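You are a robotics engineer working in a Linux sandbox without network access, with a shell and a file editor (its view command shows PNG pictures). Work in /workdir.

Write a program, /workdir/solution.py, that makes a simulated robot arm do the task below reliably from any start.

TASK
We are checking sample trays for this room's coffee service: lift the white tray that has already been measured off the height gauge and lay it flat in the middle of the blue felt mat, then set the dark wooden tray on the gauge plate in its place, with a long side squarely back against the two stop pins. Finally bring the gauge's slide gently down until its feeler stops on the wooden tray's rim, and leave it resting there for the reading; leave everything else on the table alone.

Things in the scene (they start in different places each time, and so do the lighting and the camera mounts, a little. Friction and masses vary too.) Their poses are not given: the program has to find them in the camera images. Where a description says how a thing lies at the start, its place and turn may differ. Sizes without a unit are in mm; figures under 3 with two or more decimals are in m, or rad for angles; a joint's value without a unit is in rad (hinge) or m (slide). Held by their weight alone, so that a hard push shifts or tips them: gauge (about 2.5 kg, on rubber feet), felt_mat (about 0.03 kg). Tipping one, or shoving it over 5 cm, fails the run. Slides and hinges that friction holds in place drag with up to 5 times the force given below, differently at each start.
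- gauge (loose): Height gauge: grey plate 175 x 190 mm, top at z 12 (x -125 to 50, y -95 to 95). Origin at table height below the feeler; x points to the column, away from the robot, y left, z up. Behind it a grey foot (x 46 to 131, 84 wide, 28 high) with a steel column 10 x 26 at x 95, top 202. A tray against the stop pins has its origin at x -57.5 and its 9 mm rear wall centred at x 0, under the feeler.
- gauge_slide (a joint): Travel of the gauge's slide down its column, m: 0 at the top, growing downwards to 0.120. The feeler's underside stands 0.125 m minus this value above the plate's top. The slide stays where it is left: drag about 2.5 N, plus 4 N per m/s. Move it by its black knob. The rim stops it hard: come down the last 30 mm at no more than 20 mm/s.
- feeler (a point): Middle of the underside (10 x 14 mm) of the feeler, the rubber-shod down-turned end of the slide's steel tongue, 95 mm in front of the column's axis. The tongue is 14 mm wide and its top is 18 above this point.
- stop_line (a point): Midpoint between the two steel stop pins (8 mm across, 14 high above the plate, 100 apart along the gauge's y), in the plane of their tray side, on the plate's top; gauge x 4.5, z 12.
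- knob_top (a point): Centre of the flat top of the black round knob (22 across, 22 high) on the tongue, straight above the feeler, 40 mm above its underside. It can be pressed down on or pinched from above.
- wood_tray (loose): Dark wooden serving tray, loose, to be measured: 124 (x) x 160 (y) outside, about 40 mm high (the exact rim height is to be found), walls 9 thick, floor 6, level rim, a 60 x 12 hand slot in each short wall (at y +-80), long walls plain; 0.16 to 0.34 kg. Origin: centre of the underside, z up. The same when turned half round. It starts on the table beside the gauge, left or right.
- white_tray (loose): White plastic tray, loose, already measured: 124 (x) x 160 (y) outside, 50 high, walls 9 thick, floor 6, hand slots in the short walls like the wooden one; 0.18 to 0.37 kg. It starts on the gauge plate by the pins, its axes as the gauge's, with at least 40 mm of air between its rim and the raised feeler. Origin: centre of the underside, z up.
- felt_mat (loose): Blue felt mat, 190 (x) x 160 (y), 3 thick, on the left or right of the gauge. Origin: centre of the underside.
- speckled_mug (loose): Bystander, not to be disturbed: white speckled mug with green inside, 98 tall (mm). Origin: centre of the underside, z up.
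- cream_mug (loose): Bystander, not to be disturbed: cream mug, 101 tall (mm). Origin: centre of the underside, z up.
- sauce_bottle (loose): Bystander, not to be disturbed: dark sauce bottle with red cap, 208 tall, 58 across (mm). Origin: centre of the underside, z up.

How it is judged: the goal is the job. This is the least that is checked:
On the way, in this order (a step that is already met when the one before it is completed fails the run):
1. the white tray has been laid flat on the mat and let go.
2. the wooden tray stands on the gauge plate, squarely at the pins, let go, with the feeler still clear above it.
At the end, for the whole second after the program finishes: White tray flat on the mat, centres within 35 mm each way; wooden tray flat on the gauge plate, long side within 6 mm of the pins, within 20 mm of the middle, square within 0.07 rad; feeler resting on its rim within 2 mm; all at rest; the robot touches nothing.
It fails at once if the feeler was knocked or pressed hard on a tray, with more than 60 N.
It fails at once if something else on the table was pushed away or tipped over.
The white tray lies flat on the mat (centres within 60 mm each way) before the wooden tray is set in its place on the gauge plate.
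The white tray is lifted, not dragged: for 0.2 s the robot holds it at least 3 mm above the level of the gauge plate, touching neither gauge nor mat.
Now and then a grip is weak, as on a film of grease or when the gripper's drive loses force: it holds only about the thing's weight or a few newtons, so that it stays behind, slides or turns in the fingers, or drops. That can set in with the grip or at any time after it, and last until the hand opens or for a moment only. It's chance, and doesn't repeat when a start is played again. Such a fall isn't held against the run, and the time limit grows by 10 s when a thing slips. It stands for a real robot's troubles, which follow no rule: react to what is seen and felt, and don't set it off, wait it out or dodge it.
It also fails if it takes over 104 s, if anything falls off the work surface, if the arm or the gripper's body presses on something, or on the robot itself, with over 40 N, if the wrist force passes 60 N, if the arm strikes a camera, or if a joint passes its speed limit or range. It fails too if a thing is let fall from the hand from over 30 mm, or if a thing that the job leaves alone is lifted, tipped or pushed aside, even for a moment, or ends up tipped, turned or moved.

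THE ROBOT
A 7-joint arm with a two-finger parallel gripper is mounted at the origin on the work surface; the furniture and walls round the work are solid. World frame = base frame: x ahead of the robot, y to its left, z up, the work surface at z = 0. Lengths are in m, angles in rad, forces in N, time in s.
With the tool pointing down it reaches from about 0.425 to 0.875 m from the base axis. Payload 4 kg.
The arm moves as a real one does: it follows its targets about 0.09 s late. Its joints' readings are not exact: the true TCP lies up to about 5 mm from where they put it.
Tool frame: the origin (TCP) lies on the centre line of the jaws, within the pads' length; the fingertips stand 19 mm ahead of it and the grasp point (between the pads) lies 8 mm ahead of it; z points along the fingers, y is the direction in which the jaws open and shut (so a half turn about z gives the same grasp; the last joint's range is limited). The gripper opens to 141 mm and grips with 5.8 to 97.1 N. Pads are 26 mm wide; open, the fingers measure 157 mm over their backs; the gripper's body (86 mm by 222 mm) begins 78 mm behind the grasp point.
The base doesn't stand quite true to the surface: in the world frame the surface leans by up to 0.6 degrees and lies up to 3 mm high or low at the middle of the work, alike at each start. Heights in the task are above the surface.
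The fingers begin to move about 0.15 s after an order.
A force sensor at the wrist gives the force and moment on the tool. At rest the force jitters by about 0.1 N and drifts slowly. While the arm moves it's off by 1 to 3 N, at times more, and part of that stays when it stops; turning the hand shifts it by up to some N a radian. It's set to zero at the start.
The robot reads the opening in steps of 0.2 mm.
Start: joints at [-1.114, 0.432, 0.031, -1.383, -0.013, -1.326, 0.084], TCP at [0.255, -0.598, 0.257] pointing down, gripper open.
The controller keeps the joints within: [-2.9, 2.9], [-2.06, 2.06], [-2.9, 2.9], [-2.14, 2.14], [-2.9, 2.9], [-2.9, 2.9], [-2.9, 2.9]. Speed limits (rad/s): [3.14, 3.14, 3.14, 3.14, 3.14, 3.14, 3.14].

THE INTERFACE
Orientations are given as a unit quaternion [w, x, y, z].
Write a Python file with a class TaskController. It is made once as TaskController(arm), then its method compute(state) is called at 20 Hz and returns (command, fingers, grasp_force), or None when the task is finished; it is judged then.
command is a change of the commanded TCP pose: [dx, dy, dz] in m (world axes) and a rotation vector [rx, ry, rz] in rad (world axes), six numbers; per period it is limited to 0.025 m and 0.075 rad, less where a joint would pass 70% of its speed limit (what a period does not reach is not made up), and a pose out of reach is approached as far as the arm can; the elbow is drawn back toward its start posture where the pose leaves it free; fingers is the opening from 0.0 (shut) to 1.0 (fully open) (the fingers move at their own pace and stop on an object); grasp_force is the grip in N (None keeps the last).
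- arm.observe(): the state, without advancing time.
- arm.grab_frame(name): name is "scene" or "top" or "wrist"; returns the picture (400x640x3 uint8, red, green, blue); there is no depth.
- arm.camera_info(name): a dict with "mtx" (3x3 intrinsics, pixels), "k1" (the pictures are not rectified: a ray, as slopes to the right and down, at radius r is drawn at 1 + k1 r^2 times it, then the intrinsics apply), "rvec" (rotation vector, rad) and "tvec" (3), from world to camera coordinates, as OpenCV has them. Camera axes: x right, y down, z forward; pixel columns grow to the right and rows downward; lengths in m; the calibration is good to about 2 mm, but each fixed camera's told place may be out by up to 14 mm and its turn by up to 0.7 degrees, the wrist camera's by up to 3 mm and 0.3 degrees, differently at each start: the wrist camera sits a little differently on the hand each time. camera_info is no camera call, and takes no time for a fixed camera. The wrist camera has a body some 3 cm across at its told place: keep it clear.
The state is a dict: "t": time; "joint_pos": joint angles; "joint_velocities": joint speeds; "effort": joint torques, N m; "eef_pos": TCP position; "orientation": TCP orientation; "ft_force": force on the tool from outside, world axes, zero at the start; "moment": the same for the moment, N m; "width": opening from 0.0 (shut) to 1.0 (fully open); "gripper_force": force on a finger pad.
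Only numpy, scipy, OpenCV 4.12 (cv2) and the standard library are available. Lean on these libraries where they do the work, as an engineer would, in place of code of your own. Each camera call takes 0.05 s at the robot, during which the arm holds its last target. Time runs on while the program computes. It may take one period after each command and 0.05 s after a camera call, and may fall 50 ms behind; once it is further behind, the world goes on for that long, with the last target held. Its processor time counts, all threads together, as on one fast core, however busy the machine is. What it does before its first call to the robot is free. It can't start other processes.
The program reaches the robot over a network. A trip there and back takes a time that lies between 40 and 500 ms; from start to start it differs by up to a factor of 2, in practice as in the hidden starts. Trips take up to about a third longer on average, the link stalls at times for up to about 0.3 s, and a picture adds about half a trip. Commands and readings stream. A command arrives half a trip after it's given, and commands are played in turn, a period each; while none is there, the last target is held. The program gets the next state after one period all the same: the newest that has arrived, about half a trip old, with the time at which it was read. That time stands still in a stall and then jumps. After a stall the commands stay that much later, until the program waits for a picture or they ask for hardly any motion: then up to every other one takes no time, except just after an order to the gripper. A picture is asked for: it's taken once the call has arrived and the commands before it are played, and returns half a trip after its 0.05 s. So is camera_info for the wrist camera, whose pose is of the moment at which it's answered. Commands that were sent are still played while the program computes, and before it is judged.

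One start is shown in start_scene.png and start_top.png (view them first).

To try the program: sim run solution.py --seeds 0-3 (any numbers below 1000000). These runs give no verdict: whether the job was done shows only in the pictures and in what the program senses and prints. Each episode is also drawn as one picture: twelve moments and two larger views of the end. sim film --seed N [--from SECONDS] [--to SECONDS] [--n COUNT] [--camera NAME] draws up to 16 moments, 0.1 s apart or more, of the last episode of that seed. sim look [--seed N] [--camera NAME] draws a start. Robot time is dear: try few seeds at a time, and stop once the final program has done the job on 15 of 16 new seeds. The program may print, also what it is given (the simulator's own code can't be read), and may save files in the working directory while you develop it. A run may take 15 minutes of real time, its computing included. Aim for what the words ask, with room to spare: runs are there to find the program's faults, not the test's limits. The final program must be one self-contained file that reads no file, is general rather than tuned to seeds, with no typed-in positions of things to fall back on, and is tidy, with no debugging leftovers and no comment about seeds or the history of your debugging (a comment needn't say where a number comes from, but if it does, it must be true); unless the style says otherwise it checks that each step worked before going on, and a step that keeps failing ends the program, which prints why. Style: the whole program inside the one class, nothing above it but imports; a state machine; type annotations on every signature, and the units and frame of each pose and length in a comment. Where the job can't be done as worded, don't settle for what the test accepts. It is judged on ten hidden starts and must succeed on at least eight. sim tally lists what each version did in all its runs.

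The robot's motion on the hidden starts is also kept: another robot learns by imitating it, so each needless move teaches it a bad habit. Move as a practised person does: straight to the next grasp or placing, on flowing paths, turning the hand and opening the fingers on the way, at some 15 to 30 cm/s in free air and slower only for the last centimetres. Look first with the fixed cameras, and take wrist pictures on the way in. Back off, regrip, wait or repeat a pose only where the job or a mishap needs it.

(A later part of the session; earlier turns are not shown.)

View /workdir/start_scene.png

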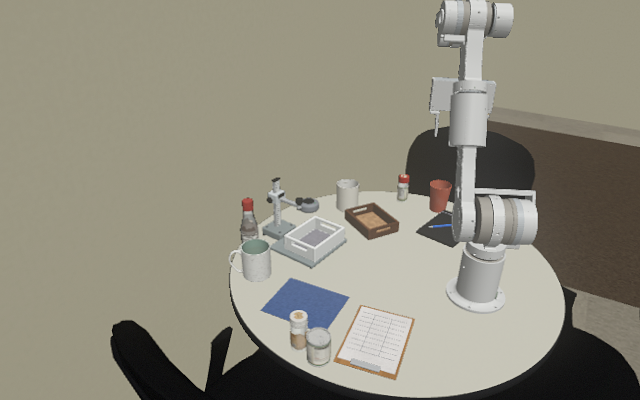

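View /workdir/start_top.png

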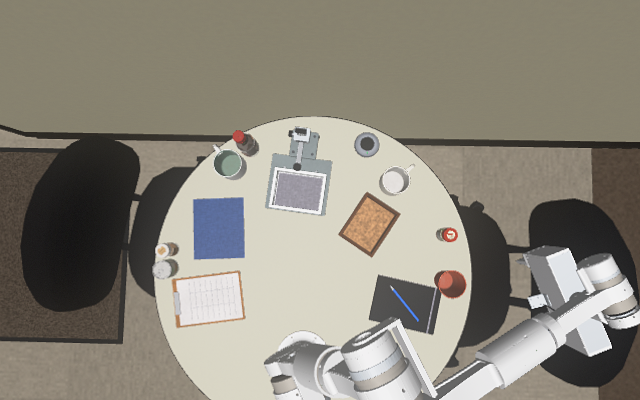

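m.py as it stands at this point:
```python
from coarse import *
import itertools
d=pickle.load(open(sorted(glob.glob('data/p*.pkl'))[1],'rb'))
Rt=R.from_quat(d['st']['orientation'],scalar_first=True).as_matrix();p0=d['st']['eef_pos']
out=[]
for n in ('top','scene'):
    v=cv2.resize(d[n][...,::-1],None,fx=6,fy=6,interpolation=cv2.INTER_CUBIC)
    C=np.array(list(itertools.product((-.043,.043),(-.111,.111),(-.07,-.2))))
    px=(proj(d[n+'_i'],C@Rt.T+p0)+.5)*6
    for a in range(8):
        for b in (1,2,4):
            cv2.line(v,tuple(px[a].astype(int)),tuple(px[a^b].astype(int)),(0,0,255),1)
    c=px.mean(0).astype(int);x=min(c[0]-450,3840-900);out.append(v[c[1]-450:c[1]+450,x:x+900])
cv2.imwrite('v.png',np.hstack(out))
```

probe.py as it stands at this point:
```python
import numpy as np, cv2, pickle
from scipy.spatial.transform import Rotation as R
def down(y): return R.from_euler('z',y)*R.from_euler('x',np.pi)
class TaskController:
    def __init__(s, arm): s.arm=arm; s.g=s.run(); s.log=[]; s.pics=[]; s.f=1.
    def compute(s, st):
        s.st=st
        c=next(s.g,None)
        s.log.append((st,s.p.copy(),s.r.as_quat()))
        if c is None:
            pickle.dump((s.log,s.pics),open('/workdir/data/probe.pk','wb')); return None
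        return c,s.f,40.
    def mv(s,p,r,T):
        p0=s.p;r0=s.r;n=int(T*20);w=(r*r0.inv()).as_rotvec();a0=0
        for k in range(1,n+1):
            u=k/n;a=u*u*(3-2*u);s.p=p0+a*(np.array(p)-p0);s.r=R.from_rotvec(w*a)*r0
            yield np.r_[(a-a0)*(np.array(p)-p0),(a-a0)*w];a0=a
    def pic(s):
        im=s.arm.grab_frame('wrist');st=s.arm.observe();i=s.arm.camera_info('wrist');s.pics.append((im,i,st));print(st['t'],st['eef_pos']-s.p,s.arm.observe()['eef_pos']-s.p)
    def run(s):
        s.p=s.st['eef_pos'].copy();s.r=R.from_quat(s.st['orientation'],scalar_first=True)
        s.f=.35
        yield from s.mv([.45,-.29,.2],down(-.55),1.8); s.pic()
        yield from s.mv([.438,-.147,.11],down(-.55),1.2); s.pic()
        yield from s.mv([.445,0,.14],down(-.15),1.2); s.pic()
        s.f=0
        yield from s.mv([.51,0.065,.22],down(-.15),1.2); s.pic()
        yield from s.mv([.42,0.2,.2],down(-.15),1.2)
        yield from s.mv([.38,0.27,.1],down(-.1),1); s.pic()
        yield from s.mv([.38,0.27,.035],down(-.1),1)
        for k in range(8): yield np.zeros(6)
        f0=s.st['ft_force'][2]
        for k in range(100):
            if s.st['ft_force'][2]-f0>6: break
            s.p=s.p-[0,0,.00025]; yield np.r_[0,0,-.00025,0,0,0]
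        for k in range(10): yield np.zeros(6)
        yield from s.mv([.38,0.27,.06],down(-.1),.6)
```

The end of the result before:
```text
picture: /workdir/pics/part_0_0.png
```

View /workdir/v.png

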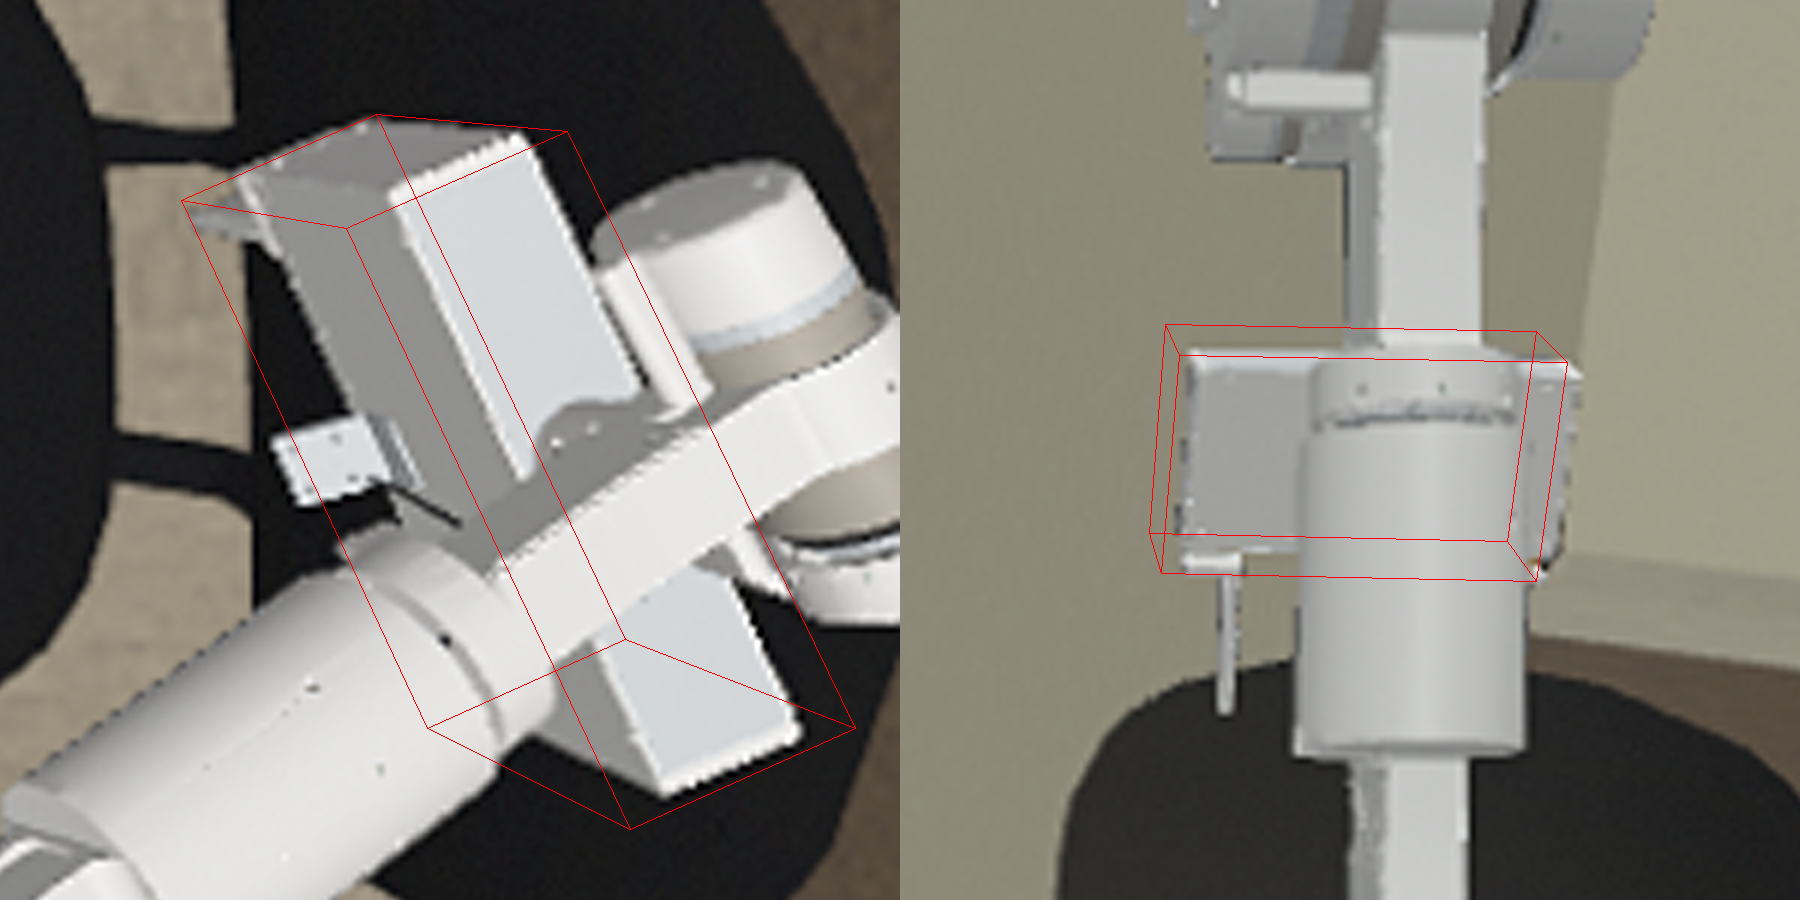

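```bash
cd /workdir; cat > solution.py <<'E'
import itertools
from collections.abc import Callable, Generator, Sequence
from dataclasses import dataclass

import cv2
import numpy as np
from scipy.interpolate import BSpline
from scipy.ndimage import gaussian_filter1d, map_coordinates
from scipy.spatial import cKDTree
from scipy.spatial.transform import Rotation


class TaskController:
    """Swaps the trays on the height gauge and lowers the feeler onto the wooden one.

    A state machine: each state is a generator that yields one motion command per period and
    returns the name of the next state.

        survey -> (approach -> look -> grasp -> carry -> set_down -> release), once per tray,
               -> press -> done;  a tray that slips leads through recover back to approach.

    Lengths are in m, angles in rad, forces in N, times in s. Poses are 4x4 matrices, in the
    world frame unless a comment names another. A box is (low corner, high corner).
    """

    class Failure(Exception):
        """A step that cannot be completed; the message says why."""

    @dataclass
    class View:
        """One picture with its calibration."""
        rgb: np.ndarray
        pose: np.ndarray  # camera in the world frame, m
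        mtx: np.ndarray  # intrinsics, pixels
        k1: float
        blockers: list  # (world pose, box in that frame, m) of what may hide an edge

    @dataclass
    class Tray:
        """What is known about one tray."""
        name: str
        height: float  # rim above the underside, m
        pose: np.ndarray | None = None  # centre of the underside in the world frame, m
        lost: bool = False  # the pose is only a guess, after a slip
        tries: int = 0

    PERIOD = 0.05  # s
    MAX_TRIES = 5

    # Trays: m, tray frame.
    TRAY_HALF = (0.062, 0.080)
    WALL = 0.009
    FLOOR = 0.0065  # top of the liner
    WHITE_HEIGHT = 0.050
    WOOD_HEIGHT = 0.040  # nominal; measured in the wrist pictures
    # Mat: m, mat frame.
    MAT = ((-0.095, -0.080, 0.0), (0.095, 0.080, 0.003))
    # Gauge: m, gauge frame.
    PLATE = ((-0.125, -0.095, 0.003), (0.050, 0.095, 0.012))
    FOOT = ((0.043, -0.045, 0.0), (0.134, 0.045, 0.030))
    SLIDE = ((-0.015, -0.015, 0.100), (0.120, 0.015, 0.180))  # covers every raised position
    SEAT = (-0.0575, 0.0, 0.012)  # origin of a tray that stands against the pins
    PIN_Y = 0.050
    KNOB_RADIUS = 0.0125
    KNOB_HIGHEST = 0.177
    KNOB_OVER_FEELER = 0.040
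    # Bystanders: m; heights above the table.
    CLUTTER_HEIGHT = 0.106
    BOTTLE_HEIGHT = 0.208
    BOTTLE_RADIUS = 0.029
    # Hand: m, tool frame.
    FULL_OPENING = 0.141
    WALL_OPENING = 0.036  # jaws ready to straddle a tray wall
    FINGERTIP = 0.019
    BODY = ((-0.029, -0.111, -0.200), (0.029, 0.111, -0.070))
    CONNECTOR = ((-0.060, -0.030, -0.150), (-0.029, 0.030, -0.070))
    # Arm: m.
    WRIST_BEHIND_TCP = 0.343  # along the tool's z
    SHOULDER_HEIGHT = 0.243  # world z
    FOLDED_REACH = 0.480  # least shoulder-to-wrist distance that keeps the elbow off its limit
    # Motion: heights in m, world z.
    HOVER_HEIGHT = 0.142  # TCP of the empty hand, fingertips above the bystanders
    CARRY_HEIGHT = 0.038  # underside of a carried tray: over the pins, under the feeler
    FREE_SPEED = 0.28  # m/s
    CARRY_SPEED = 0.20  # m/s
    TURN_SPEED = 1.1  # rad/s
    GRIP_FORCE = 80.0  # N
    BUMP_FORCE = 14.0  # N
    STIFFNESS = 9000.0  # of the arm in contact, N/m

    # ------------------------------------------------------------------ state machine

    def __init__(self, arm: object) -> None:
        self.arm = arm
        self.states: dict[str, Callable[[], Generator]] = {
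            "survey": self._survey, "approach": self._approach, "look": self._look,
            "grasp": self._grasp, "carry": self._carry, "set_down": self._set_down,
            "release": self._release, "recover": self._recover, "press": self._press}
        self.state = "survey"
        self.running = self._survey()
        self.sensed: dict = {}
        self.white = self.Tray("white", self.WHITE_HEIGHT)
        self.wood = self.Tray("wooden", self.WOOD_HEIGHT)
        self.tray = self.white  # the tray being moved
        self.target = np.eye(4)  # commanded TCP, world frame, m
        self.opening = self.FULL_OPENING  # commanded gap between the pads, m
        self.grip = np.eye(4)  # TCP in the frame of the tray being moved, m
        self.gauge = np.eye(4)  # world frame, m
        self.mat = np.eye(4)  # world frame, m
        self.clutter = np.empty((0, 3))  # outline points of the bystanders, world frame, m
        self.bottles = np.empty((0, 3))  # caps seen at the bottle's height, world frame, m
        self.registered = False  # the survey has been aligned with the wrist camera
        self.wrist_info: dict = {}
        self.hand_eye = np.eye(4)  # wrist camera in the tool frame, m
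        self.lag = 0.0  # from giving a command to sensing its effect, s
        self.held_width = self.WALL  # gap between the pads when the grip closed, m
        self.press_tries = 0

    def compute(self, state: dict) -> tuple[np.ndarray, float, float] | None:
        """Runs the current state for one period, moving on to the next when it ends."""
        self.sensed = state
        while self.state in self.states:
            try:
                command = next(self.running)
                return command, self.opening / self.FULL_OPENING, self.GRIP_FORCE
            except StopIteration as end:
                self.state = end.value
                if self.state in self.states:
                    self.running = self.states[self.state]()
            except self.Failure as why:
                print(f"Stopped in state '{self.state}': {why}")
                self.state = "failed"
        return None

    def _survey(self) -> Generator[np.ndarray, None, str]:
        """Finds everything roughly with the fixed cameras."""
        self.target = self._tcp()
        top, scene = self._picture("top"), self._picture("scene")
        asked = self.sensed["t"]
        self.wrist_info = self.arm.camera_info("wrist")
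        self.sensed = self.arm.observe()
        self.lag = float(np.clip(min(self.sensed["t"] - asked, asked / 2.5), 0.04, 0.6)) + 0.14
        self.hand_eye = np.linalg.inv(self._tcp()) @ self._camera_pose(self.wrist_info)
        below_camera = top.pose[:2, 3]  # world frame, m
        for tray, level in ((self.white, self.SEAT[2]), (self.wood, 0.0)):
            tray.pose = self._search_tray(top, tray, self._pose((*below_camera, level)), 0.40, np.pi / 2)
            if tray.pose is None:
                raise self.Failure(f"the {tray.name} tray is not in the top picture")
        self.gauge = self.white.pose @ np.linalg.inv(self._pose(self.SEAT))
        self.mat = self._find_mat(top)
        self.clutter = self._find_clutter(top)
        self.bottles = self._find_bottles(top, scene)
        self.opening = self.WALL_OPENING
        yield np.zeros(6)
        return "approach"

    def _approach(self) -> Generator[np.ndarray, None, str]:
        """Brings the open hand above the wall by which the tray is to be taken."""
        self.tray.tries += 1
        if self.tray.tries > self.MAX_TRIES:
            raise self.Failure(f"the {self.tray.name} tray is not in place after {self.MAX_TRIES} tries")
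        self._plan_grip()
        yield from self._travel(self._at_height(self.tray.pose @ self.grip, self.HOVER_HEIGHT))
        return "look"

    def _look(self) -> Generator[np.ndarray, None, str]:
        """Measures the tray from above with the wrist camera and settles the grip."""
        tray, expected = self.tray, self.tray.pose
        view = yield from self._wrist_picture()
        if not self._locate(view, tray):
            tray.lost = True
            yield from self._travel(self._at_height(self.target, 2 * self.HOVER_HEIGHT))
            view = yield from self._wrist_picture()
            if not self._locate(view, tray):
                raise self.Failure(f"the wrist camera cannot find the {tray.name} tray")
        if not self.registered:
            self._register(view, expected)
        self._plan_grip()
        offset = (tray.pose @ self.grip)[:2, 3] - self.target[:2, 3]  # world frame, m
        return "grasp" if np.linalg.norm(offset) < 0.08 else "approach"

    def _grasp(self) -> Generator[np.ndarray, None, str]:
        """Comes down astride the wall, closes, and checks that a wall is between the pads."""
        goal = self.tray.pose @ self.grip
        lined_up = [self._at_height(goal, self.HOVER_HEIGHT - drop) for drop in (0.012, 0.04)]
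        if not (yield from self._move([*lined_up, goal], self.CARRY_SPEED)):
            print(f"The hand met something on its way down to the {self.tray.name} tray.")
            return "approach"
        self.opening = 0.0
        yield from self._wait(self._jaws_clamped, 1.0 + self.lag)
        self.held_width = self._width()
        if abs(self.held_width - self.WALL) > 0.003:
            print(f"The jaws did not close on the {self.tray.name} tray's wall.")
            return "recover"
        return "carry"

    def _carry(self) -> Generator[np.ndarray, None, str]:
        """Lifts the tray and carries it to just above its place, minding the grip."""
        route = self._carry_route(self.target @ np.linalg.inv(self.grip))
        arrived = yield from self._follow(self._path(route, self.grip), self.CARRY_SPEED, self._grip_failing)
        return "set_down" if arrived else "recover"

    def _set_down(self) -> Generator[np.ndarray, None, str]:
        """Sees the held tray and its place in one picture, then puts it there by touch."""
        tray = self.tray
        view = yield from self._wrist_picture()
        tray.pose = expected = self._tcp() @ np.linalg.inv(self.grip)
        if self._grip_failing() or not self._locate(view, tray, held=True):
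            return "recover"
        moved = np.linalg.inv(expected) @ tray.pose  # tray frame, m
        if Rotation.from_matrix(moved[:3, :3]).magnitude() > 0.09:
            return "recover"
        self.grip = np.linalg.inv(tray.pose) @ self._tcp()
        self._measure_place(view)
        place = self._place(tray.pose)
        if tray is self.wood:
            stages = [(-0.004, 0.0, 0.012), (-0.003, 0.0, 0.003)]  # frame of the place, m
        else:
            stages = [(0.0, 0.0, 0.018), (0.0, 0.0, 0.003)]
        if not (yield from self._move([place @ self._pose(s) @ self.grip for s in stages], 0.08)):
            return "recover"
        if tray is self.wood:
            yield from self._touch(place[:3, 0], 0.004, 2.5)
        if not (yield from self._touch(-place[:3, 2], 0.012, 4.0)):
            return "recover"
        return "release"

    def _release(self) -> Generator[np.ndarray, None, str]:
        """Lets go and checks in a picture that the tray lies where it should."""
        tray = self.tray
        tray.pose = self._tcp() @ np.linalg.inv(self.grip)
        yield from self._open_jaws()
        view = self._picture("wrist")
        if not self._locate(view, tray):
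            tray.lost = True
            return "approach"
        self._measure_place(view)
        if not self._in_place():
            print(f"The {tray.name} tray is not quite in its place: taking it again.")
            return "approach"
        if tray is self.wood:
            return "press"
        self.tray = self.wood
        return "approach"

    def _recover(self) -> Generator[np.ndarray, None, str]:
        """After a slip: lowers whatever is still between the fingers, and lets go."""
        print(f"The grip on the {self.tray.name} tray failed: taking it again.")
        self.tray.pose = self._level(self._at_height(self._tcp() @ np.linalg.inv(self.grip), 0.005))
        self.tray.lost = True
        yield from self._wait(self._jaws_empty, self.lag)
        if not self._jaws_empty():
            above_table = (self.target @ np.linalg.inv(self.grip))[2, 3]  # m
            yield from self._touch(np.array([0.0, 0.0, -1.0]), above_table, 5.0, 2.0, self._jaws_empty)
        yield from self._open_jaws()
        return "approach"

    def _press(self) -> Generator[np.ndarray, None, str]:
        """Pushes the knob down with the shut fingertips until the rim stops the feeler."""
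        self.press_tries += 1
        rim = (self.wood.pose @ (-self.SEAT[0], 0.0, self.wood.height, 1.0))[2]  # world z, m
        stop = rim + self.KNOB_OVER_FEELER + self.FINGERTIP  # TCP with the feeler on the rim, world z, m
        clear = self.gauge[2, 3] + self.KNOB_HIGHEST + self.FINGERTIP + 0.012  # TCP, world z, m
        over_knob = self._at_height(self.gauge @ self._pose(roll=np.pi), clear)
        arc = [self._at_height(self.target, clear - 0.03), self._at_height(self.target, clear + 0.005),
               self._at_height(over_knob, clear + 0.005), self._at_height(over_knob, clear - 0.008)]
        if not (yield from self._move(arc, self.CARRY_SPEED, self._shut_above_rim)):
            raise self.Failure("the hand met something on its way to the knob")
        seated = yield from self._push_slide(stop)
        yield from self._move([self._at_height(self.target, self.target[2, 3] + 0.04)], 0.15, guarded=False)
        if seated:
            print(f"The feeler rests on the rim, seen to be {self.wood.height * 1000:.1f} mm high.")
            return "done"
        if self.press_tries >= 3:
            raise self.Failure("the slide does not stop at the height of the rim")
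        yield from self._move([over_knob, self._at_height(self.wood.pose @ self.grip, clear)], self.CARRY_SPEED)
        view = yield from self._wrist_picture()
        if not self._locate(view, self.wood):
            raise self.Failure("the wooden tray is no longer seen on the gauge")
        self._measure_place(view)
        return "press"

    # ------------------------------------------------------------------ sensing

    def _tcp(self) -> np.ndarray:
        """Measured TCP pose: world frame, m."""
        pose = self._pose(self.sensed["eef_pos"])
        pose[:3, :3] = Rotation.from_quat(self.sensed["orientation"], scalar_first=True).as_matrix()
        return pose

    def _width(self) -> float:
        """Measured gap between the pads, m."""
        return self.sensed["width"] * self.FULL_OPENING

    def _jaws_empty(self) -> bool:
        return self._width() < self.WALL / 2

    def _jaws_open(self) -> bool:
        return self._width() > self.WALL + 0.006

    def _jaws_clamped(self) -> bool:
        return not self._jaws_open() and self.sensed["gripper_force"] > 0.7 * self.GRIP_FORCE

    def _grip_failing(self) -> bool:
        """The wall has left the pads, or the tray's weight is prying them apart."""
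        return abs(self._width() - self.held_width) > 0.0012

    def _in_place(self) -> bool:
        """Whether the tray lies flat in the middle of the mat, or squarely at the pins."""
        error = np.linalg.inv(self._place(self.tray.pose)) @ self.tray.pose  # frame of the place, m
        x, y, z, yaw, pitch, roll = np.abs(self._coordinates(error))
        flat = max(pitch, roll) < 0.035 and z < 0.006
        if self.tray is self.white:
            return flat and max(x, y) < 0.015
        return flat and x + self.PIN_Y * yaw < 0.0035 and y < 0.010 and yaw < 0.035

    # ------------------------------------------------------------------ planning

    def _place(self, tray_pose: np.ndarray) -> np.ndarray:
        """Where the tray being moved belongs, given where it is: world frame, m."""
        if self.tray is self.wood:
            return self.gauge @ self._pose(self.SEAT)
        turn = self._coordinates(np.linalg.inv(self.mat) @ tray_pose)[3]
        return self.mat @ self._pose((0.0, 0.0, self.MAT[1][2]), round(turn / (np.pi / 2)) * np.pi / 2)

    def _carry_route(self, start: np.ndarray) -> list[np.ndarray]:
        """Control poses of the tray from start to above its place: world frame, m."""
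        place = self._place(start)
        seat = self.gauge @ self._pose(self.SEAT)
        off_gauge = start if self.tray is self.wood else place
        aside = np.clip((np.linalg.inv(seat) @ off_gauge)[1, 3] / 2, -0.09, 0.09)  # gauge y, m
        if self.tray is self.wood:
            route = [start, seat @ self._pose((-0.02, aside, 0.0)), seat @ self._pose((-0.008, 0.0, 0.0))]
        elif abs((np.linalg.inv(seat) @ start)[1, 3]) < 0.05:
            route = [start, seat @ self._pose((-0.01, aside, 0.0)), place]
        else:
            route = [start, place]
        return [start] + [self._at_height(self._level(pose), self.CARRY_HEIGHT) for pose in route]

    def _wall_grip(self, side: int, lean: float, depth: float) -> np.ndarray:
        """TCP in the tray frame (m) with the fingertips depth m below a short wall's rim.

        The camera faces the tray's x. Leaning that way lets the arm work nearer its base; the
        grip then moves back along the wall so that the hand's body stays clear of the knob.
        """
        hand = self._pose(pitch=lean, roll=np.pi)
        tip = (min(0.0, 0.004 - 0.14 * lean), side * (self.TRAY_HALF[1] - self.WALL / 2), self.tray.height - depth)
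        return self._pose(tip) @ hand @ self._pose((0.0, 0.0, -self.FINGERTIP))

    def _plan_grip(self) -> None:
        """Chooses the wall, the hand's half turn and its lean, for reach, room and least motion."""
        clutter = cKDTree(self.clutter[:, :2])
        underside = self._outline(self.BODY[1][:2], self.BODY[1][2], 0.02)[0]  # of the body, tool frame, m
        outline = self._outline(self.TRAY_HALF, 0.0, 0.04)[0]  # tray frame, m
        hand_yaw = self._coordinates(self.target)[3]
        options = []
        for flip, side, lean in itertools.product((0.0, np.pi), (-1, 1), (0.0, 0.06, 0.12, 0.18, 0.25)):
            start = self.tray.pose @ self._pose(yaw=flip)
            yaw = self._coordinates(start)[3]
            if abs(yaw - np.arctan2(start[1, 3], start[0, 3])) > 2.4:
                continue
            depth = 0.020  # m
            body = self._apply(start @ self._wall_grip(side, lean, depth), underside)
            crowding = max(0.0, 0.015 - clutter.query(body[:, :2])[0].min())  # m
            too_low = max(0.0, self.CLUTTER_HEIGHT + 0.006 - body[:, 2].min()) if crowding else 0.0  # m
            grip = self._wall_grip(side, lean, depth - min(too_low, 0.007))
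            route = self._carry_route(start)
            path = self._path(route, grip, 24)
            ends = np.array([start @ grip, self._place(start) @ grip])
            swept = self._apply(path[4::2] @ np.linalg.inv(grip), outline)
            cost = (400 * np.maximum(self._reach_shortfall(ends), 0.0).sum()
                    + 400 * max(0.0, 0.008 - self._hand_clearance(np.concatenate([path, ends])))
                    + 40 * max(0.0, 0.015 - clutter.query(swept[..., :2], distance_upper_bound=0.02)[0].min())
                    + 40 * crowding + 80 * too_low + 2 * lean
                    + 0.4 * abs(yaw - self._coordinates(route[-1])[3]) + 0.3 * abs(yaw - hand_yaw)
                    + 3 * np.linalg.norm(ends[0, :2, 3] - self.target[:2, 3]))
            options.append((cost, len(options), start, grip))
        _, _, self.tray.pose, self.grip = min(options)

    def _reach_shortfall(self, poses: np.ndarray) -> np.ndarray:
        """How far (m) each TCP pose (world frame) must move outwards for the elbow to manage it."""
        wrist = poses[:, :3, 3] - self.WRIST_BEHIND_TCP * poses[:, :3, 2]
        least = np.sqrt(np.maximum(self.FOLDED_REACH ** 2 - (wrist[:, 2] - self.SHOULDER_HEIGHT) ** 2, 0.0))
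        return least - np.hypot(wrist[:, 0], wrist[:, 1])

    def _hand_clearance(self, poses: np.ndarray) -> float:
        """Least gap (m) from the hand, at these TCP poses (world frame), to knob, column and bottle."""
        posts = [(self._apply(self.gauge, np.array([(0.0, 0.0, self.KNOB_HIGHEST)]))[0], self.KNOB_RADIUS),
                 (self._apply(self.gauge, np.array([(0.045, 0.0, 0.150)]))[0], 0.010),
                 (self._apply(self.gauge, np.array([(0.095, 0.0, 0.185)]))[0], 0.035)]  # top, radius
        posts += [(cap, self.BOTTLE_RADIUS + 0.015) for cap in self.bottles]
        drops = np.outer(np.linspace(0.0, 0.08, 5), (0.0, 0.0, 1.0))
        points = self._apply(np.linalg.inv(poses), np.concatenate([top - drops for top, _ in posts]))
        radii = np.repeat([radius for _, radius in posts], len(drops))
        camera = (self.hand_eye[:3, 3] - 0.016, self.hand_eye[:3, 3] + 0.016)
        return min((np.linalg.norm(points - np.clip(points, *box), axis=-1) - radii).min()
                   for box in (self.BODY, self.CONNECTOR, camera))

    def _path(self, route: Sequence[np.ndarray], tool: np.ndarray, count: int = 120) -> np.ndarray:
        """TCP poses along a spline that rounds the corners of a carried frame's route.

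        The route and the result are in the world frame; tool is the TCP in the carried frame (m).
        Where the spline comes too near the base for the elbow, it is bent outwards.
        """
        degree = min(2, len(route) - 1)
        knots = np.r_[np.zeros(degree), np.linspace(0.0, 1.0, len(route) - degree + 1), np.ones(degree)]
        along = np.linspace(0.0, 1.0, count)
        samples = BSpline(knots, np.array([self._coordinates(pose) for pose in route]), degree)(along)
        poses = np.tile(np.eye(4), (count, 1, 1))
        poses[:, :3, 3] = samples[:, :3]
        poses[:, :3, :3] = Rotation.from_euler("ZYX", samples[:, 3:]).as_matrix()
        poses = poses @ tool
        push = gaussian_filter1d(np.maximum(self._reach_shortfall(poses), 0.0), count / 30)
        push *= np.minimum(1.0, 8 * np.minimum(along, 1.0 - along))
        poses[:, :2, 3] *= (1.0 + push / np.linalg.norm(poses[:, :2, 3], axis=1))[:, None]
        return poses

    # ------------------------------------------------------------------ motion

    def _command(self, pose: np.ndarray) -> np.ndarray:
        """The command that takes the TCP's target to pose (world frame, m)."""
        turn = Rotation.from_matrix(pose[:3, :3] @ self.target[:3, :3].T).as_rotvec()
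        command = np.r_[pose[:3, 3] - self.target[:3, 3], turn]
        self.target = pose
        return command

    def _follow(self, path: np.ndarray, speed: float, interrupt: Callable[[], bool] | None = None,
                guarded: bool = True) -> Generator[np.ndarray, None, bool]:
        """Glides along TCP poses (world frame, m) at speed m/s; False if bumped or interrupted."""
        rotations = Rotation.from_matrix(path[:, :3, :3])
        turns = (rotations[1:] * rotations[:-1].inv()).as_rotvec()
        shifts = np.diff(path[:, :3, 3], axis=0)
        durations = np.maximum(np.linalg.norm(shifts, axis=1) / speed, np.linalg.norm(turns, axis=1) / self.TURN_SPEED)
        times = np.r_[0.0, np.cumsum(durations + 1e-9)]
        pace = np.convolve(np.ones(int(np.ceil(times[-1] / self.PERIOD))), np.hanning(13)[1:-1])
        force = self.sensed["ft_force"]
        for index in np.interp(np.cumsum(pace) / pace.sum() * times[-1], times, np.arange(len(path))):
            bumped = guarded and np.linalg.norm(self.sensed["ft_force"] - force) > self.BUMP_FORCE
            if bumped or (interrupt and interrupt()):
                return False
            i = min(int(index), len(path) - 2)
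            pose = self._pose(path[i, :3, 3] + (index - i) * shifts[i])
            pose[:3, :3] = (Rotation.from_rotvec((index - i) * turns[i]) * rotations[i]).as_matrix()
            yield self._command(pose)
        return True

    def _move(self, route: Sequence[np.ndarray], speed: float, interrupt: Callable[[], bool] | None = None,
              guarded: bool = True) -> Generator[np.ndarray, None, bool]:
        """Glides past TCP control poses (world frame, m) to the last of them."""
        down = self._pose(roll=np.pi)
        path = self._path([pose @ down for pose in (self.target, *route)], down)
        return (yield from self._follow(path, speed, interrupt, guarded))

    def _travel(self, goal: np.ndarray) -> Generator[np.ndarray, None, None]:
        """Takes the empty hand up and over to a TCP pose (world frame, m), in front of the knob."""
        route = []
        if self.target[2, 3] < self.HOVER_HEIGHT - 0.04:
            route = [self._at_height(self.target, self.HOVER_HEIGHT + rise) for rise in (-0.04, 0.01)]
        here, there = self._apply(np.linalg.inv(self.gauge), np.array([self.target[:3, 3], goal[:3, 3]]))
        if here[1] * there[1] < 0:
            share = here[1] / (here[1] - there[1])
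            if here[0] + share * (there[0] - here[0]) > -0.05:
                yaw = np.interp(share, (0, 1), [self._coordinates(pose)[3] for pose in (self.target, goal)])
                gates = np.array([(-0.06, np.clip(end[1] / 2, -0.06, 0.06), self.HOVER_HEIGHT + 0.015)
                                  for end in (here, there)])  # gauge frame, m
                route += [self._pose(gate, yaw, roll=np.pi) for gate in self._apply(self.gauge, gates)]
        if not (yield from self._move([*route, goal], self.FREE_SPEED)):
            raise self.Failure("the hand met something in free air")

    def _touch(self, direction: np.ndarray, limit: float, force: float, haste: float = 1.0,
               interrupt: Callable[[], bool] | None = None) -> Generator[np.ndarray, None, bool]:
        """Creeps up to limit m along a world direction until force N resists; True on contact.

        What was commanded while the news of the contact was under way is taken back.
        """
        speed = haste * min(0.0016 / self.lag, 0.008)  # m/s
        free = []
        for _ in range(round(limit / (speed * self.PERIOD))):
            resistance = -self.sensed["ft_force"] @ direction
            free.append(resistance)
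            if resistance - np.median(free[:8]) > force:
                yield self._command(self._pose(-direction * speed * self.lag) @ self.target)
                return True
            if interrupt and interrupt():
                break
            yield self._command(self._pose(direction * speed * self.PERIOD) @ self.target)
        return False

    def _push_slide(self, stop: float) -> Generator[np.ndarray, None, bool]:
        """Goes down ever slower towards TCP height stop (world z, m); True if halted about there."""
        creep = min(0.0012 / self.lag, 0.005)  # m/s
        free = self.sensed["ft_force"][2]
        drags = []
        speed = 0.0
        while (to_go := self.target[2, 3] - stop) > -0.012:
            load = self.sensed["ft_force"][2] - free
            above = self.sensed["eef_pos"][2] - stop
            if 0.008 < above < 0.030:
                drags.append(load)
            if load > (np.median(drags) + 5.0 if drags and above <= 0.008 else 25.0):
                return abs(above) < 0.007
            speed = min(speed + 0.015, np.interp(to_go, (0.004, 0.008, 0.036, 0.048), (creep, 0.017, 0.017, 0.05)))
            yield self._command(self._pose((0.0, 0.0, -speed * self.PERIOD)) @ self.target)
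        return False

    def _wait(self, done: Callable[[], bool], timeout: float) -> Generator[np.ndarray, None, bool]:
        """Holds still until done, for at most timeout s."""
        for _ in range(round(timeout / self.PERIOD)):
            if done():
                return True
            yield np.zeros(6)
        return done()

    def _open_jaws(self) -> Generator[np.ndarray, None, None]:
        self.opening = self.WALL_OPENING
        if not (yield from self._wait(self._jaws_open, 2.0 + self.lag)):
            raise self.Failure("the fingers do not open")

    def _shut_above_rim(self) -> bool:
        """Shuts the fingers once they have risen out of the tray; never interrupts the motion."""
        if self.target[2, 3] - self.FINGERTIP > self.wood.pose[2, 3] + self.wood.height + 0.01:
            self.opening = 0.0
        return False

    # ------------------------------------------------------------------ vision

    def _picture(self, name: str) -> View:
        """Takes a picture; a wrist picture also lists the parts of hand and gauge in the way."""
        rgb = self.arm.grab_frame(name).astype(np.float32)
        self.sensed = self.arm.observe()
        if name != "wrist":
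            info = self.arm.camera_info(name)
            return self.View(rgb, self._camera_pose(info), info["mtx"], info["k1"], [])
        tcp, jaw = self._tcp(), self._width() / 2
        parts = [((-0.06, -0.12, -0.16), (0.031, 0.12, -0.088))]  # tool frame, m
        for side in (-1, 1):
            for outer, tip in ((0.012, 0.023), (0.055, -0.050)):  # a finger and its carriage
                low, high = sorted((side * (jaw - 0.004), side * (jaw + outer)))
                parts.append(((-0.017, low, -0.09), (0.017, high, tip)))
        blockers = [(tcp, part) for part in parts] + [(self.gauge, self.SLIDE), (self.gauge, self.FOOT)]
        return self.View(rgb, tcp @ self.hand_eye, self.wrist_info["mtx"], self.wrist_info["k1"], blockers)

    def _wrist_picture(self) -> Generator[np.ndarray, None, View]:
        """Gives the arm the moment it needs to reach its target, then takes a wrist picture."""
        for _ in range(2):
            yield np.zeros(6)
        return self._picture("wrist")

    def _project(self, view: View, points: np.ndarray) -> np.ndarray:
        """Pixels (column, row) of points (world frame, m)."""
        local = (points - view.pose[:3, 3]) @ view.pose[:3, :3]
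        slopes = np.clip(local[..., :2] / np.maximum(local[..., 2:], 1e-3), -1.5, 1.5)
        slopes = slopes * (1.0 + view.k1 * (slopes ** 2).sum(axis=-1, keepdims=True))
        return slopes * np.diag(view.mtx)[:2] + view.mtx[:2, 2]

    def _back_project(self, view: View, pixels: np.ndarray, height: float) -> np.ndarray:
        """Points (world frame, m) at world z = height that are seen at these pixels."""
        if not len(pixels):
            return np.empty((0, 3))
        slopes = cv2.undistortPoints(pixels.reshape(-1, 1, 2).astype(float), view.mtx, np.array([view.k1, 0, 0, 0]))
        rays = np.c_[slopes[:, 0], np.ones(len(slopes))] @ view.pose[:3, :3].T
        return view.pose[:3, 3] + rays * (height - view.pose[2, 3]) / rays[:, 2:]

    def _visible(self, view: View, points: np.ndarray, blockers: Sequence[tuple]) -> np.ndarray:
        """Which points (world frame, m) are in the picture with none of the boxes before them."""
        pixels = self._project(view, points)
        seen = ((pixels > 3) & (pixels < np.array(view.rgb.shape[1::-1]) - 4)).all(axis=1)
        for pose, box in blockers:
            inverse = np.linalg.inv(pose)
            eye = self._apply(inverse, view.pose[None, :3, 3])
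            rays = (self._apply(inverse, points) - eye + 1e-12).T.copy()
            low, high = ((corner - eye).T / rays for corner in np.array(box))
            enter, leave = np.minimum(low, high).max(axis=0), np.maximum(low, high).min(axis=0)
            seen &= ~((enter < leave) & (enter < 1.0) & (leave > 0.0))
        return seen

    def _find_mat(self, top: View) -> np.ndarray:
        """The mat's pose (world frame, m), from the blue patch of its size."""
        red, green, blue = cv2.split(cv2.blur(top.rgb, (3, 3)))
        mask = ((blue > 1.3 * red) & (blue > 1.15 * green) & (blue > 50)).astype(np.uint8)
        for contour in cv2.findContours(mask, cv2.RETR_EXTERNAL, cv2.CHAIN_APPROX_SIMPLE)[0]:
            corners = self._back_project(top, contour, self.MAT[1][2])[:, :2]
            centre, size, degrees = cv2.minAreaRect(corners.astype(np.float32))
            if np.allclose(sorted(size, reverse=True), 2 * np.array(self.MAT[1][:2]), atol=0.025):
                return self._pose((*centre, 0.0), np.radians(degrees) - (size[0] < size[1]) * np.pi / 2)
        raise self.Failure("the blue mat is not in the top picture")

    def _find_clutter(self, top: View) -> np.ndarray:
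        """Outlines of all that is not part of the job, as points at mug height (world frame, m)."""
        edges = cv2.Canny(top.rgb.astype(np.uint8), 50, 110)
        known = [(self.mat, self.MAT), (self.gauge, ((-0.13, -0.105, 0.0), (0.06, 0.105, 0.065))),
                 (self.gauge, ((0.0, -0.055, 0.0), (0.14, 0.055, 0.2))), (self.wood.pose, self._tray_box(self.wood))]
        for pose, box in known:
            corners = self._apply(pose, np.array(list(itertools.product(*zip(*box)))))
            hull = cv2.convexHull(self._project(top, corners).round().astype(np.int32))
            cv2.fillConvexPoly(edges, hull, 0)
            cv2.polylines(edges, [hull], True, 0, 7)
        return self._back_project(top, np.argwhere(edges)[:, ::-1], self.CLUTTER_HEIGHT)

    def _find_bottles(self, top: View, scene: View) -> np.ndarray:
        """Red caps on which both fixed cameras agree at the bottle's height (world frame, m)."""
        caps = []
        for view in (top, scene):
            red, green, blue = cv2.split(view.rgb)
            mask = ((red > 1.7 * green) & (red > 1.7 * blue) & (green < 1.3 * blue + 5) & (red > 70)).astype(np.uint8)
            _, _, stats, centres = cv2.connectedComponentsWithStats(mask)
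            sizeable = stats[1:, cv2.CC_STAT_AREA] > 25
            caps.append(self._back_project(view, centres[1:][sizeable], self.BOTTLE_HEIGHT - 0.01))
        apart = np.linalg.norm(caps[0][:, None] - caps[1][None], axis=-1)
        return caps[0][(apart < 0.07).any(axis=1)]

    def _register(self, view: View, surveyed: np.ndarray) -> None:
        """Shifts the survey by its error at the white tray (surveyed pose: world frame, m)."""
        shift = self.white.pose[:3, 3] - surveyed[:3, 3]  # world frame, m
        self.mat = self._pose(shift) @ self.mat
        self.wood.pose = self._pose(shift) @ self.wood.pose
        self.clutter = self.clutter + shift
        self.bottles = self.bottles + shift
        self.gauge = self._fit_slab(view, self._level(self.white.pose) @ np.linalg.inv(self._pose(self.SEAT)), self.PLATE)
        self.registered = True

    def _measure_place(self, view: View) -> None:
        """Refines the pose of the mat or the gauge, whichever the tray is going onto."""
        if self.tray is self.white:
            self.mat = self._fit_slab(view, self.mat, self.MAT)
        else:
            self.gauge = self._fit_slab(view, self.gauge, self.PLATE)

    def _locate(self, view: View, tray: Tray, held: bool = False) -> bool:
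        """Updates the tray's pose and height from a wrist picture; False if it is not seen."""
        guess = self._search_tray(view, tray, tray.pose, *((0.16, np.pi / 2) if tray.lost else (0.045, 0.1)))
        guesses = [tray.pose] if guess is None else [guess, tray.pose] + [
            guess @ self._pose(pitch=pitch, roll=roll) for pitch, roll in itertools.product((-0.12, 0, 0.12), repeat=2)]
        best = (0.0, tray.pose, tray.height)
        for guess in guesses:
            fit = self._fit_tray(view, tray, guess)
            best = fit if fit[0] > best[0] else best
            if best[0] > 0.85:
                break
        if best[0] < 0.55:
            return False
        _, pose, tray.height = best
        tray.pose = pose if held or pose[2, 2] < np.cos(0.03) else self._level(pose)
        tray.lost = False
        return True

    def _search_tray(self, view: View, tray: Tray, around: np.ndarray, radius: float,
                     turn: float) -> np.ndarray | None:
        """The level tray pose (world frame, m), within radius m and turn rad of around, whose rim shows best.

        The picture is redrawn as a map at the rim's height, where the rim is a frame of known
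        size that has the tray's colour and stands out from what lies on either side of it.
        """
        cell = self.WALL / (2 if radius > 0.1 else 4)  # m per map pixel
        wall = round(self.WALL / cell)
        middle = round((radius + 0.11) / cell)
        size = 2 * middle + 1
        frame = self._level(around)
        x, y = np.meshgrid(*[np.arange(-middle, middle + 1) * cell] * 2)
        points = self._apply(frame, np.c_[x.ravel(), y.ravel(), np.full(x.size, tray.height)])
        pixels = self._project(view, points).reshape(size, size, 2).astype(np.float32)
        seen = self._visible(view, points, view.blockers).reshape(size, size)
        if not seen.any():
            return None
        rgb = cv2.remap(view.rgb, pixels, None, cv2.INTER_LINEAR)
        light, blueness = self._lightness(rgb), self._blueness(rgb)
        light -= np.percentile(light[seen], 85)
        if tray is self.white:
            coloured = (np.abs(blueness) < 0.2) & (light > -0.3)
        else:
            coloured = (blueness < -0.4) & (light < -0.4)
        layers = cv2.merge([light, (coloured & seen).astype(np.float32)])
        best_score, best_pose = 0.3, None
        for yaw in np.linspace(-turn, turn, 2 * round(turn / (16 * cell)) + 1):
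            spin = cv2.getRotationMatrix2D((middle, middle), np.degrees(yaw), 1.0)
            light, coloured = cv2.split(cv2.warpAffine(layers, spin, (size, size)))
            score = np.zeros_like(light)
            for axis, across, along in ((1, *self.TRAY_HALF), (0, *self.TRAY_HALF[::-1])):
                steps = [light - np.roll(light, side * wall, axis) for side in (1, -1)]
                steps = [np.clip((step if tray is self.white else np.abs(step)) / 0.25, -1, 1) for step in steps]
                length = 2 * round(along / cell) - 1
                strip = cv2.blur(coloured * (steps[0] + steps[1]), (wall - 1, length) if axis else (length, wall - 1))
                offset = round((across - self.WALL / 2) / cell)
                score += np.sqrt(np.maximum(np.roll(strip, offset, axis), 0)) + np.sqrt(np.maximum(np.roll(strip, -offset, axis), 0))
            _, peak, _, spot = cv2.minMaxLoc(cv2.GaussianBlur(score, (3, 3), 0.6) / 4 / np.sqrt(2))
            if peak > best_score:
                best_score = peak
                best_pose = frame @ self._pose(yaw=yaw) @ self._pose((*((np.array(spot) - middle) * cell), 0.0))
        return best_pose

    def _tray_edges(self, tray: Tray, height: float, eye: np.ndarray) -> np.ndarray:
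        """The tray's edges as seen from eye (tray frame, m), in the row form of _fit_step."""
        half = np.array(self.TRAY_HALF)
        rim = height - 0.001  # the edges are rounded
        rows = []
        for kind, inset, z in (("outer", 0.0003, rim), ("inner", self.WALL - 0.0003, rim),
                               ("liner", self.WALL + 0.001, self.FLOOR), ("base", 0.0003, 0.001)):
            points, normals = self._outline(half - inset, z, 0.006)
            facing = ((eye - points) * normals).sum(axis=1)  # of the eye outside the wall's face, m
            if tray is self.white:
                sign = {"outer": -1, "inner": 1, "liner": 1, "base": 0}[kind] * np.ones(len(points))
            else:
                sign = {"outer": 1.0 * (facing < 0) - (facing > 0.02), "inner": 1.0 * (facing < -0.02) - (facing > 0),
                        "liner": -np.ones(len(points)), "base": 1.0 * (facing > 0)}[kind]
            if kind == "liner":
                at_rim = points + (eye - points) * (height - z) / (eye[2] - z)
                sign *= (np.abs(at_rim[:, :2]) < half - self.WALL - 0.003).all(axis=1)
            rows.append(np.c_[points, normals, sign, np.full(len(points), z == rim)][sign != 0])
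        return np.concatenate(rows)

    def _fit_tray(self, view: View, tray: Tray, guess: np.ndarray) -> tuple[float, np.ndarray, float]:
        """Share of the edges that match, pose (world frame, m) and height (m) of the tray near guess."""
        image = self._lightness(view.rgb, 60.0)
        spread = np.array([0.02, 0.02, 0.02, 0.2, 0.2, 0.2, 0.003 if tray is self.wood else 1e-6])
        change, pose, share = np.zeros(7), guess, 0.0
        for reach in (0.006, 0.005, 0.004, 0.003, 0.002, 0.002):
            eye = (np.linalg.inv(pose) @ view.pose)[:3, 3]
            edges = self._tray_edges(tray, tray.height + change[6], eye)
            change, share = self._fit_step(view, image, pose, edges, view.blockers, reach, change, spread)
            pose = guess @ self._pose(change[:3], *change[5:2:-1])
        return share, pose, tray.height + change[6]

    def _fit_slab(self, view: View, guess: np.ndarray, box: tuple) -> np.ndarray:
        """Pose (world frame, m) of the plate or mat, both bluer than the table; guess if it is not seen."""
        image = self._blueness(cv2.GaussianBlur(view.rgb, (0, 0), 0.8), 60.0)
        blockers = [*view.blockers, (self.tray.pose, self._tray_box(self.tray, 0.004))]
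        spread = np.array([0.01, 0.01, 0.002, 1e-6, 1e-6, 0.05, 1e-6])
        change, pose, share = np.zeros(7), guess, 0.0
        for reach in (0.014, 0.010, 0.005, 0.003, 0.003):
            eye = (np.linalg.inv(pose) @ view.pose)[:3, 3]
            points, normals = self._outline((np.array(box[1]) - box[0])[:2] / 2, box[1][2], 0.005)
            points[:, :2] += np.mean(box, axis=0)[:2]
            points[((eye - points) * normals).sum(axis=1) > 0, 2] = box[0][2]
            edges = np.c_[points, normals, -np.ones(len(points)), np.zeros(len(points))]
            change, share = self._fit_step(view, image, pose, edges, blockers, reach, change, spread)
            pose = guess @ self._pose(change[:3], change[5])
        return pose if share > 0.5 else guess

    def _fit_step(self, view: View, image: np.ndarray, pose: np.ndarray, edges: np.ndarray, blockers: Sequence[tuple],
                  reach: float, change: np.ndarray, spread: np.ndarray) -> tuple[np.ndarray, float]:
        """One robust least-squares step that draws a model's edges onto those in the image.

        A row of edges holds a point (m) and its outward normal in the frame of pose, the sign of
        the image's outward slope there, and whether the point rises with the model's height.
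        Edges are sought within reach m. change is the shift (m), turn about x, y, z (rad) and
        growth in height (m) so far, in the model's frame, and spread their expected sizes.
        Returns the new change and the share of the visible points that lie on an edge.
        """
        edges = edges[self._visible(view, self._apply(pose, edges[:, :3]), blockers)]
        if len(edges) < 20:
            return change, 0.0
        points, normals, signs, rises = edges[:, :3], edges[:, 3:6], edges[:, 6], edges[:, 7]
        tangents = np.cross((0.0, 0.0, 1.0), normals)
        across = np.cross(tangents, (np.linalg.inv(pose) @ view.pose)[:3, 3] - points)
        across /= np.linalg.norm(across, axis=1, keepdims=True)  # square to both the edge and the line of sight
        pitch = 0.0002  # m between samples
        offsets = np.arange(-reach, reach + pitch / 2, pitch)
        lines = points[:, None] + offsets[:, None] * across[:, None]
        profiles = np.zeros(lines.shape[:2])
        for aside in (-0.0015, 0.0, 0.0015):
            pixels = self._project(view, self._apply(pose, lines + aside * tangents[:, None]))
            profiles += map_coordinates(image, (pixels[..., 1], pixels[..., 0]), order=1, mode="nearest") / 3
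        slopes = gaussian_filter1d(profiles, 2.5, axis=1, order=1) * signs[:, None] / pitch  # per m
        peaks = (slopes * (1.0 - 0.5 * (offsets / reach) ** 2)).argmax(axis=1)
        found = slopes[np.arange(len(peaks)), peaks] > 15.0
        misses = offsets[peaks]
        jacobian = np.c_[across, np.cross(points, across), across[:, 2] * rises]
        step = np.zeros(7)
        for scale in np.geomspace(reach, 0.0004, 6):
            weights = found / (1.0 + ((misses - jacobian @ step) / scale) ** 2) / 0.001 ** 2
            step = np.linalg.solve(jacobian.T * weights @ jacobian + np.diag(spread ** -2.0),
                                   jacobian.T * weights @ misses - change / spread ** 2)
        return change + step, float(np.mean(found & (np.abs(misses - jacobian @ step) < 0.0009)))

    @staticmethod
    def _lightness(rgb: np.ndarray, floor: float = 5.0) -> np.ndarray:
        """Log brightness, so that contrast hardly depends on the lighting; floor tames dark noise."""
        return np.log(cv2.cvtColor(rgb, cv2.COLOR_RGB2GRAY) + floor)

    @staticmethod
    def _blueness(rgb: np.ndarray, floor: float = 5.0) -> np.ndarray:
        """Log ratio of blue to red, which shadows hardly change."""
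        return np.log((rgb[..., 2] + floor) / (rgb[..., 0] + floor))

    # ------------------------------------------------------------------ geometry

    @staticmethod
    def _pose(position: Sequence[float] = (0.0, 0.0, 0.0), yaw: float = 0.0, pitch: float = 0.0,
              roll: float = 0.0) -> np.ndarray:
        """Pose from a position (m) and turns about z, then y, then x (rad), in the caller's frame."""
        pose = np.eye(4)
        pose[:3, 3] = position
        if yaw or pitch or roll:
            pose[:3, :3] = Rotation.from_euler("ZYX", (yaw, pitch, roll)).as_matrix()
        return pose

    @staticmethod
    def _coordinates(pose: np.ndarray) -> np.ndarray:
        """x, y, z (m), yaw, pitch, roll (rad) of a pose, in the frame it is given in."""
        return np.r_[pose[:3, 3], Rotation.from_matrix(pose[:3, :3]).as_euler("ZYX")]

    @staticmethod
    def _apply(pose: np.ndarray, points: np.ndarray) -> np.ndarray:
        """Points (m) taken from the frame of a pose, or of each of a stack of poses, to its parent."""
        return points @ np.swapaxes(pose[..., :3, :3], -1, -2) + pose[..., None, :3, 3]

    @staticmethod
    def _at_height(pose: np.ndarray, height: float) -> np.ndarray:
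        """The pose (world frame) moved to world z = height, m."""
        moved = pose.copy()
        moved[2, 3] = height
        return moved

    def _level(self, pose: np.ndarray) -> np.ndarray:
        """The pose (world frame, m) without its tilt."""
        return self._pose(pose[:3, 3], np.arctan2(pose[1, 0], pose[0, 0]))

    def _camera_pose(self, info: dict) -> np.ndarray:
        """The camera's told pose: world frame, m."""
        extrinsics = self._pose(np.ravel(info["tvec"]))
        extrinsics[:3, :3] = Rotation.from_rotvec(np.ravel(info["rvec"])).as_matrix()
        return np.linalg.inv(extrinsics)

    def _tray_box(self, tray: Tray, margin: float = 0.0) -> tuple:
        """The box round a tray, wider by margin: tray frame, m."""
        x, y = np.array(self.TRAY_HALF) + margin
        return (-x, -y, 0.0), (x, y, tray.height)

    @staticmethod
    def _outline(half: Sequence[float], z: float, spacing: float) -> tuple[np.ndarray, np.ndarray]:
        """Points (m) and outward normals along the sides of a centred rectangle, in its own frame."""
        points, normals = [], []
        for axis, side in itertools.product((0, 1), (-1.0, 1.0)):
            extent = half[1 - axis] - 0.005
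            along = np.linspace(-extent, extent, round(2 * extent / spacing) + 1)
            normal = side * np.eye(3)[axis]
            points.append(normal * half[axis] + np.outer(along, np.eye(3)[1 - axis]) + (0.0, 0.0, z))
            normals.append(np.tile(normal, (len(along), 1)))
        return np.concatenate(points), np.concatenate(normals)
E
cat > off.py <<'E'
import pickle,glob,time,numpy as np,cv2
from solution import TaskController as T
np.set_printoptions(precision=4,suppress=True,linewidth=200);cv2.setNumThreads(1)
def draw(c,view,items,k=2,gain=1.4):
    v=cv2.resize(cv2.convertScaleAbs(view.rgb[...,::-1],alpha=gain),None,fx=k,fy=k,interpolation=cv2.INTER_CUBIC)
    for P,col in items:
        if len(P)==0: continue
        vis=c._visible(view,P,view.blockers)
        for p in (c._project(view,P[vis])+.5)*k: cv2.circle(v,(int(p[0]),int(p[1])),1,col,-1)
    return v
def tray_pts(c,view,t): return c._apply(t.pose,c._tray_edges(t,t.height,(np.linalg.inv(t.pose)@view.pose)[:3,3])[:,:3])
def slab_pts(c,pose,box):
    p=c._outline((np.array(box[1])-box[0])[:2]/2,box[1][2],.005)[0];p[:,:2]+=np.mean(box,0)[:2]
    if box==c.PLATE:
        a=np.linspace(0,6.28,9);p=np.vstack([p]+[np.c_[.0085+.004*np.cos(a),y+.004*np.sin(a),a*0+.026] for y in(-.05,.05)])
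    return c._apply(pose,p)
class Arm:
    def grab_frame(s,n): return s.d[n]
    def camera_info(s,n): return s.d[n+'_i']
    def observe(s): return s.d['st']
if __name__=='__main__':
    d0=pickle.load(open(sorted(glob.glob('data/p*.pkl'))[1],'rb'));out=[]
    for s in list(range(23,-1,-1)):
        a=Arm();a.d=dict(d0,top=cv2.imread(f'data/top_{s}.png')[...,::-1],scene=cv2.imread(f'data/scene_{s}.png')[...,::-1]);c=T(a)
        t=time.process_time();c.compute(d0['st']);t1=time.process_time();c._plan_grip();print(s,round(t1-t,2),round(time.process_time()-t1,2),c._coordinates(c.white.pose)[:4],c._coordinates(c.wood.pose)[:4],len(c.bottles))
        v=c._picture('top');out.append(draw(c,v,[(tray_pts(c,v,c.white)[:90:2],(0,0,255)),(tray_pts(c,v,c.wood)[:90:2],(0,255,0)),(slab_pts(c,c.mat,c.MAT)[::3],(0,255,255)),(c.clutter[::6],(255,0,255))],1,1)[90:320,150:480])
    cv2.imwrite('v.png',np.vstack([np.hstack(out[i:i+6]) for i in range(0,24,6)]))
    log,pics=pickle.load(open('data/probe.pk','rb'));out=[]
    for k,tr in((2,c.white),(1,c.wood),(3,c.white),(0,c.wood)):
        a.d.update(wrist=pics[k][0],st=pics[k][2]);v=c._picture('wrist');e=tr.pose;t=time.process_time()
        print(c._locate(v,tr),time.process_time()-t);f=c._fit_tray(v,tr,tr.pose);print(f[0],c._coordinates(f[1]),f[2])
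        if tr is c.white: c._register(v,e);print('g',c._coordinates(c.gauge))
        out.append(draw(c,v,[(tray_pts(c,v,tr),(0,0,255)),(slab_pts(c,c.gauge,c.PLATE),(0,255,0)),(slab_pts(c,c.mat,c.MAT),(0,255,255))],1.5))
    cv2.imwrite('v2.png',np.vstack([np.hstack(out[:2]),np.hstack(out[2:])]))
E
OPENBLAS_NUM_THREADS=1 python3 off.py
```

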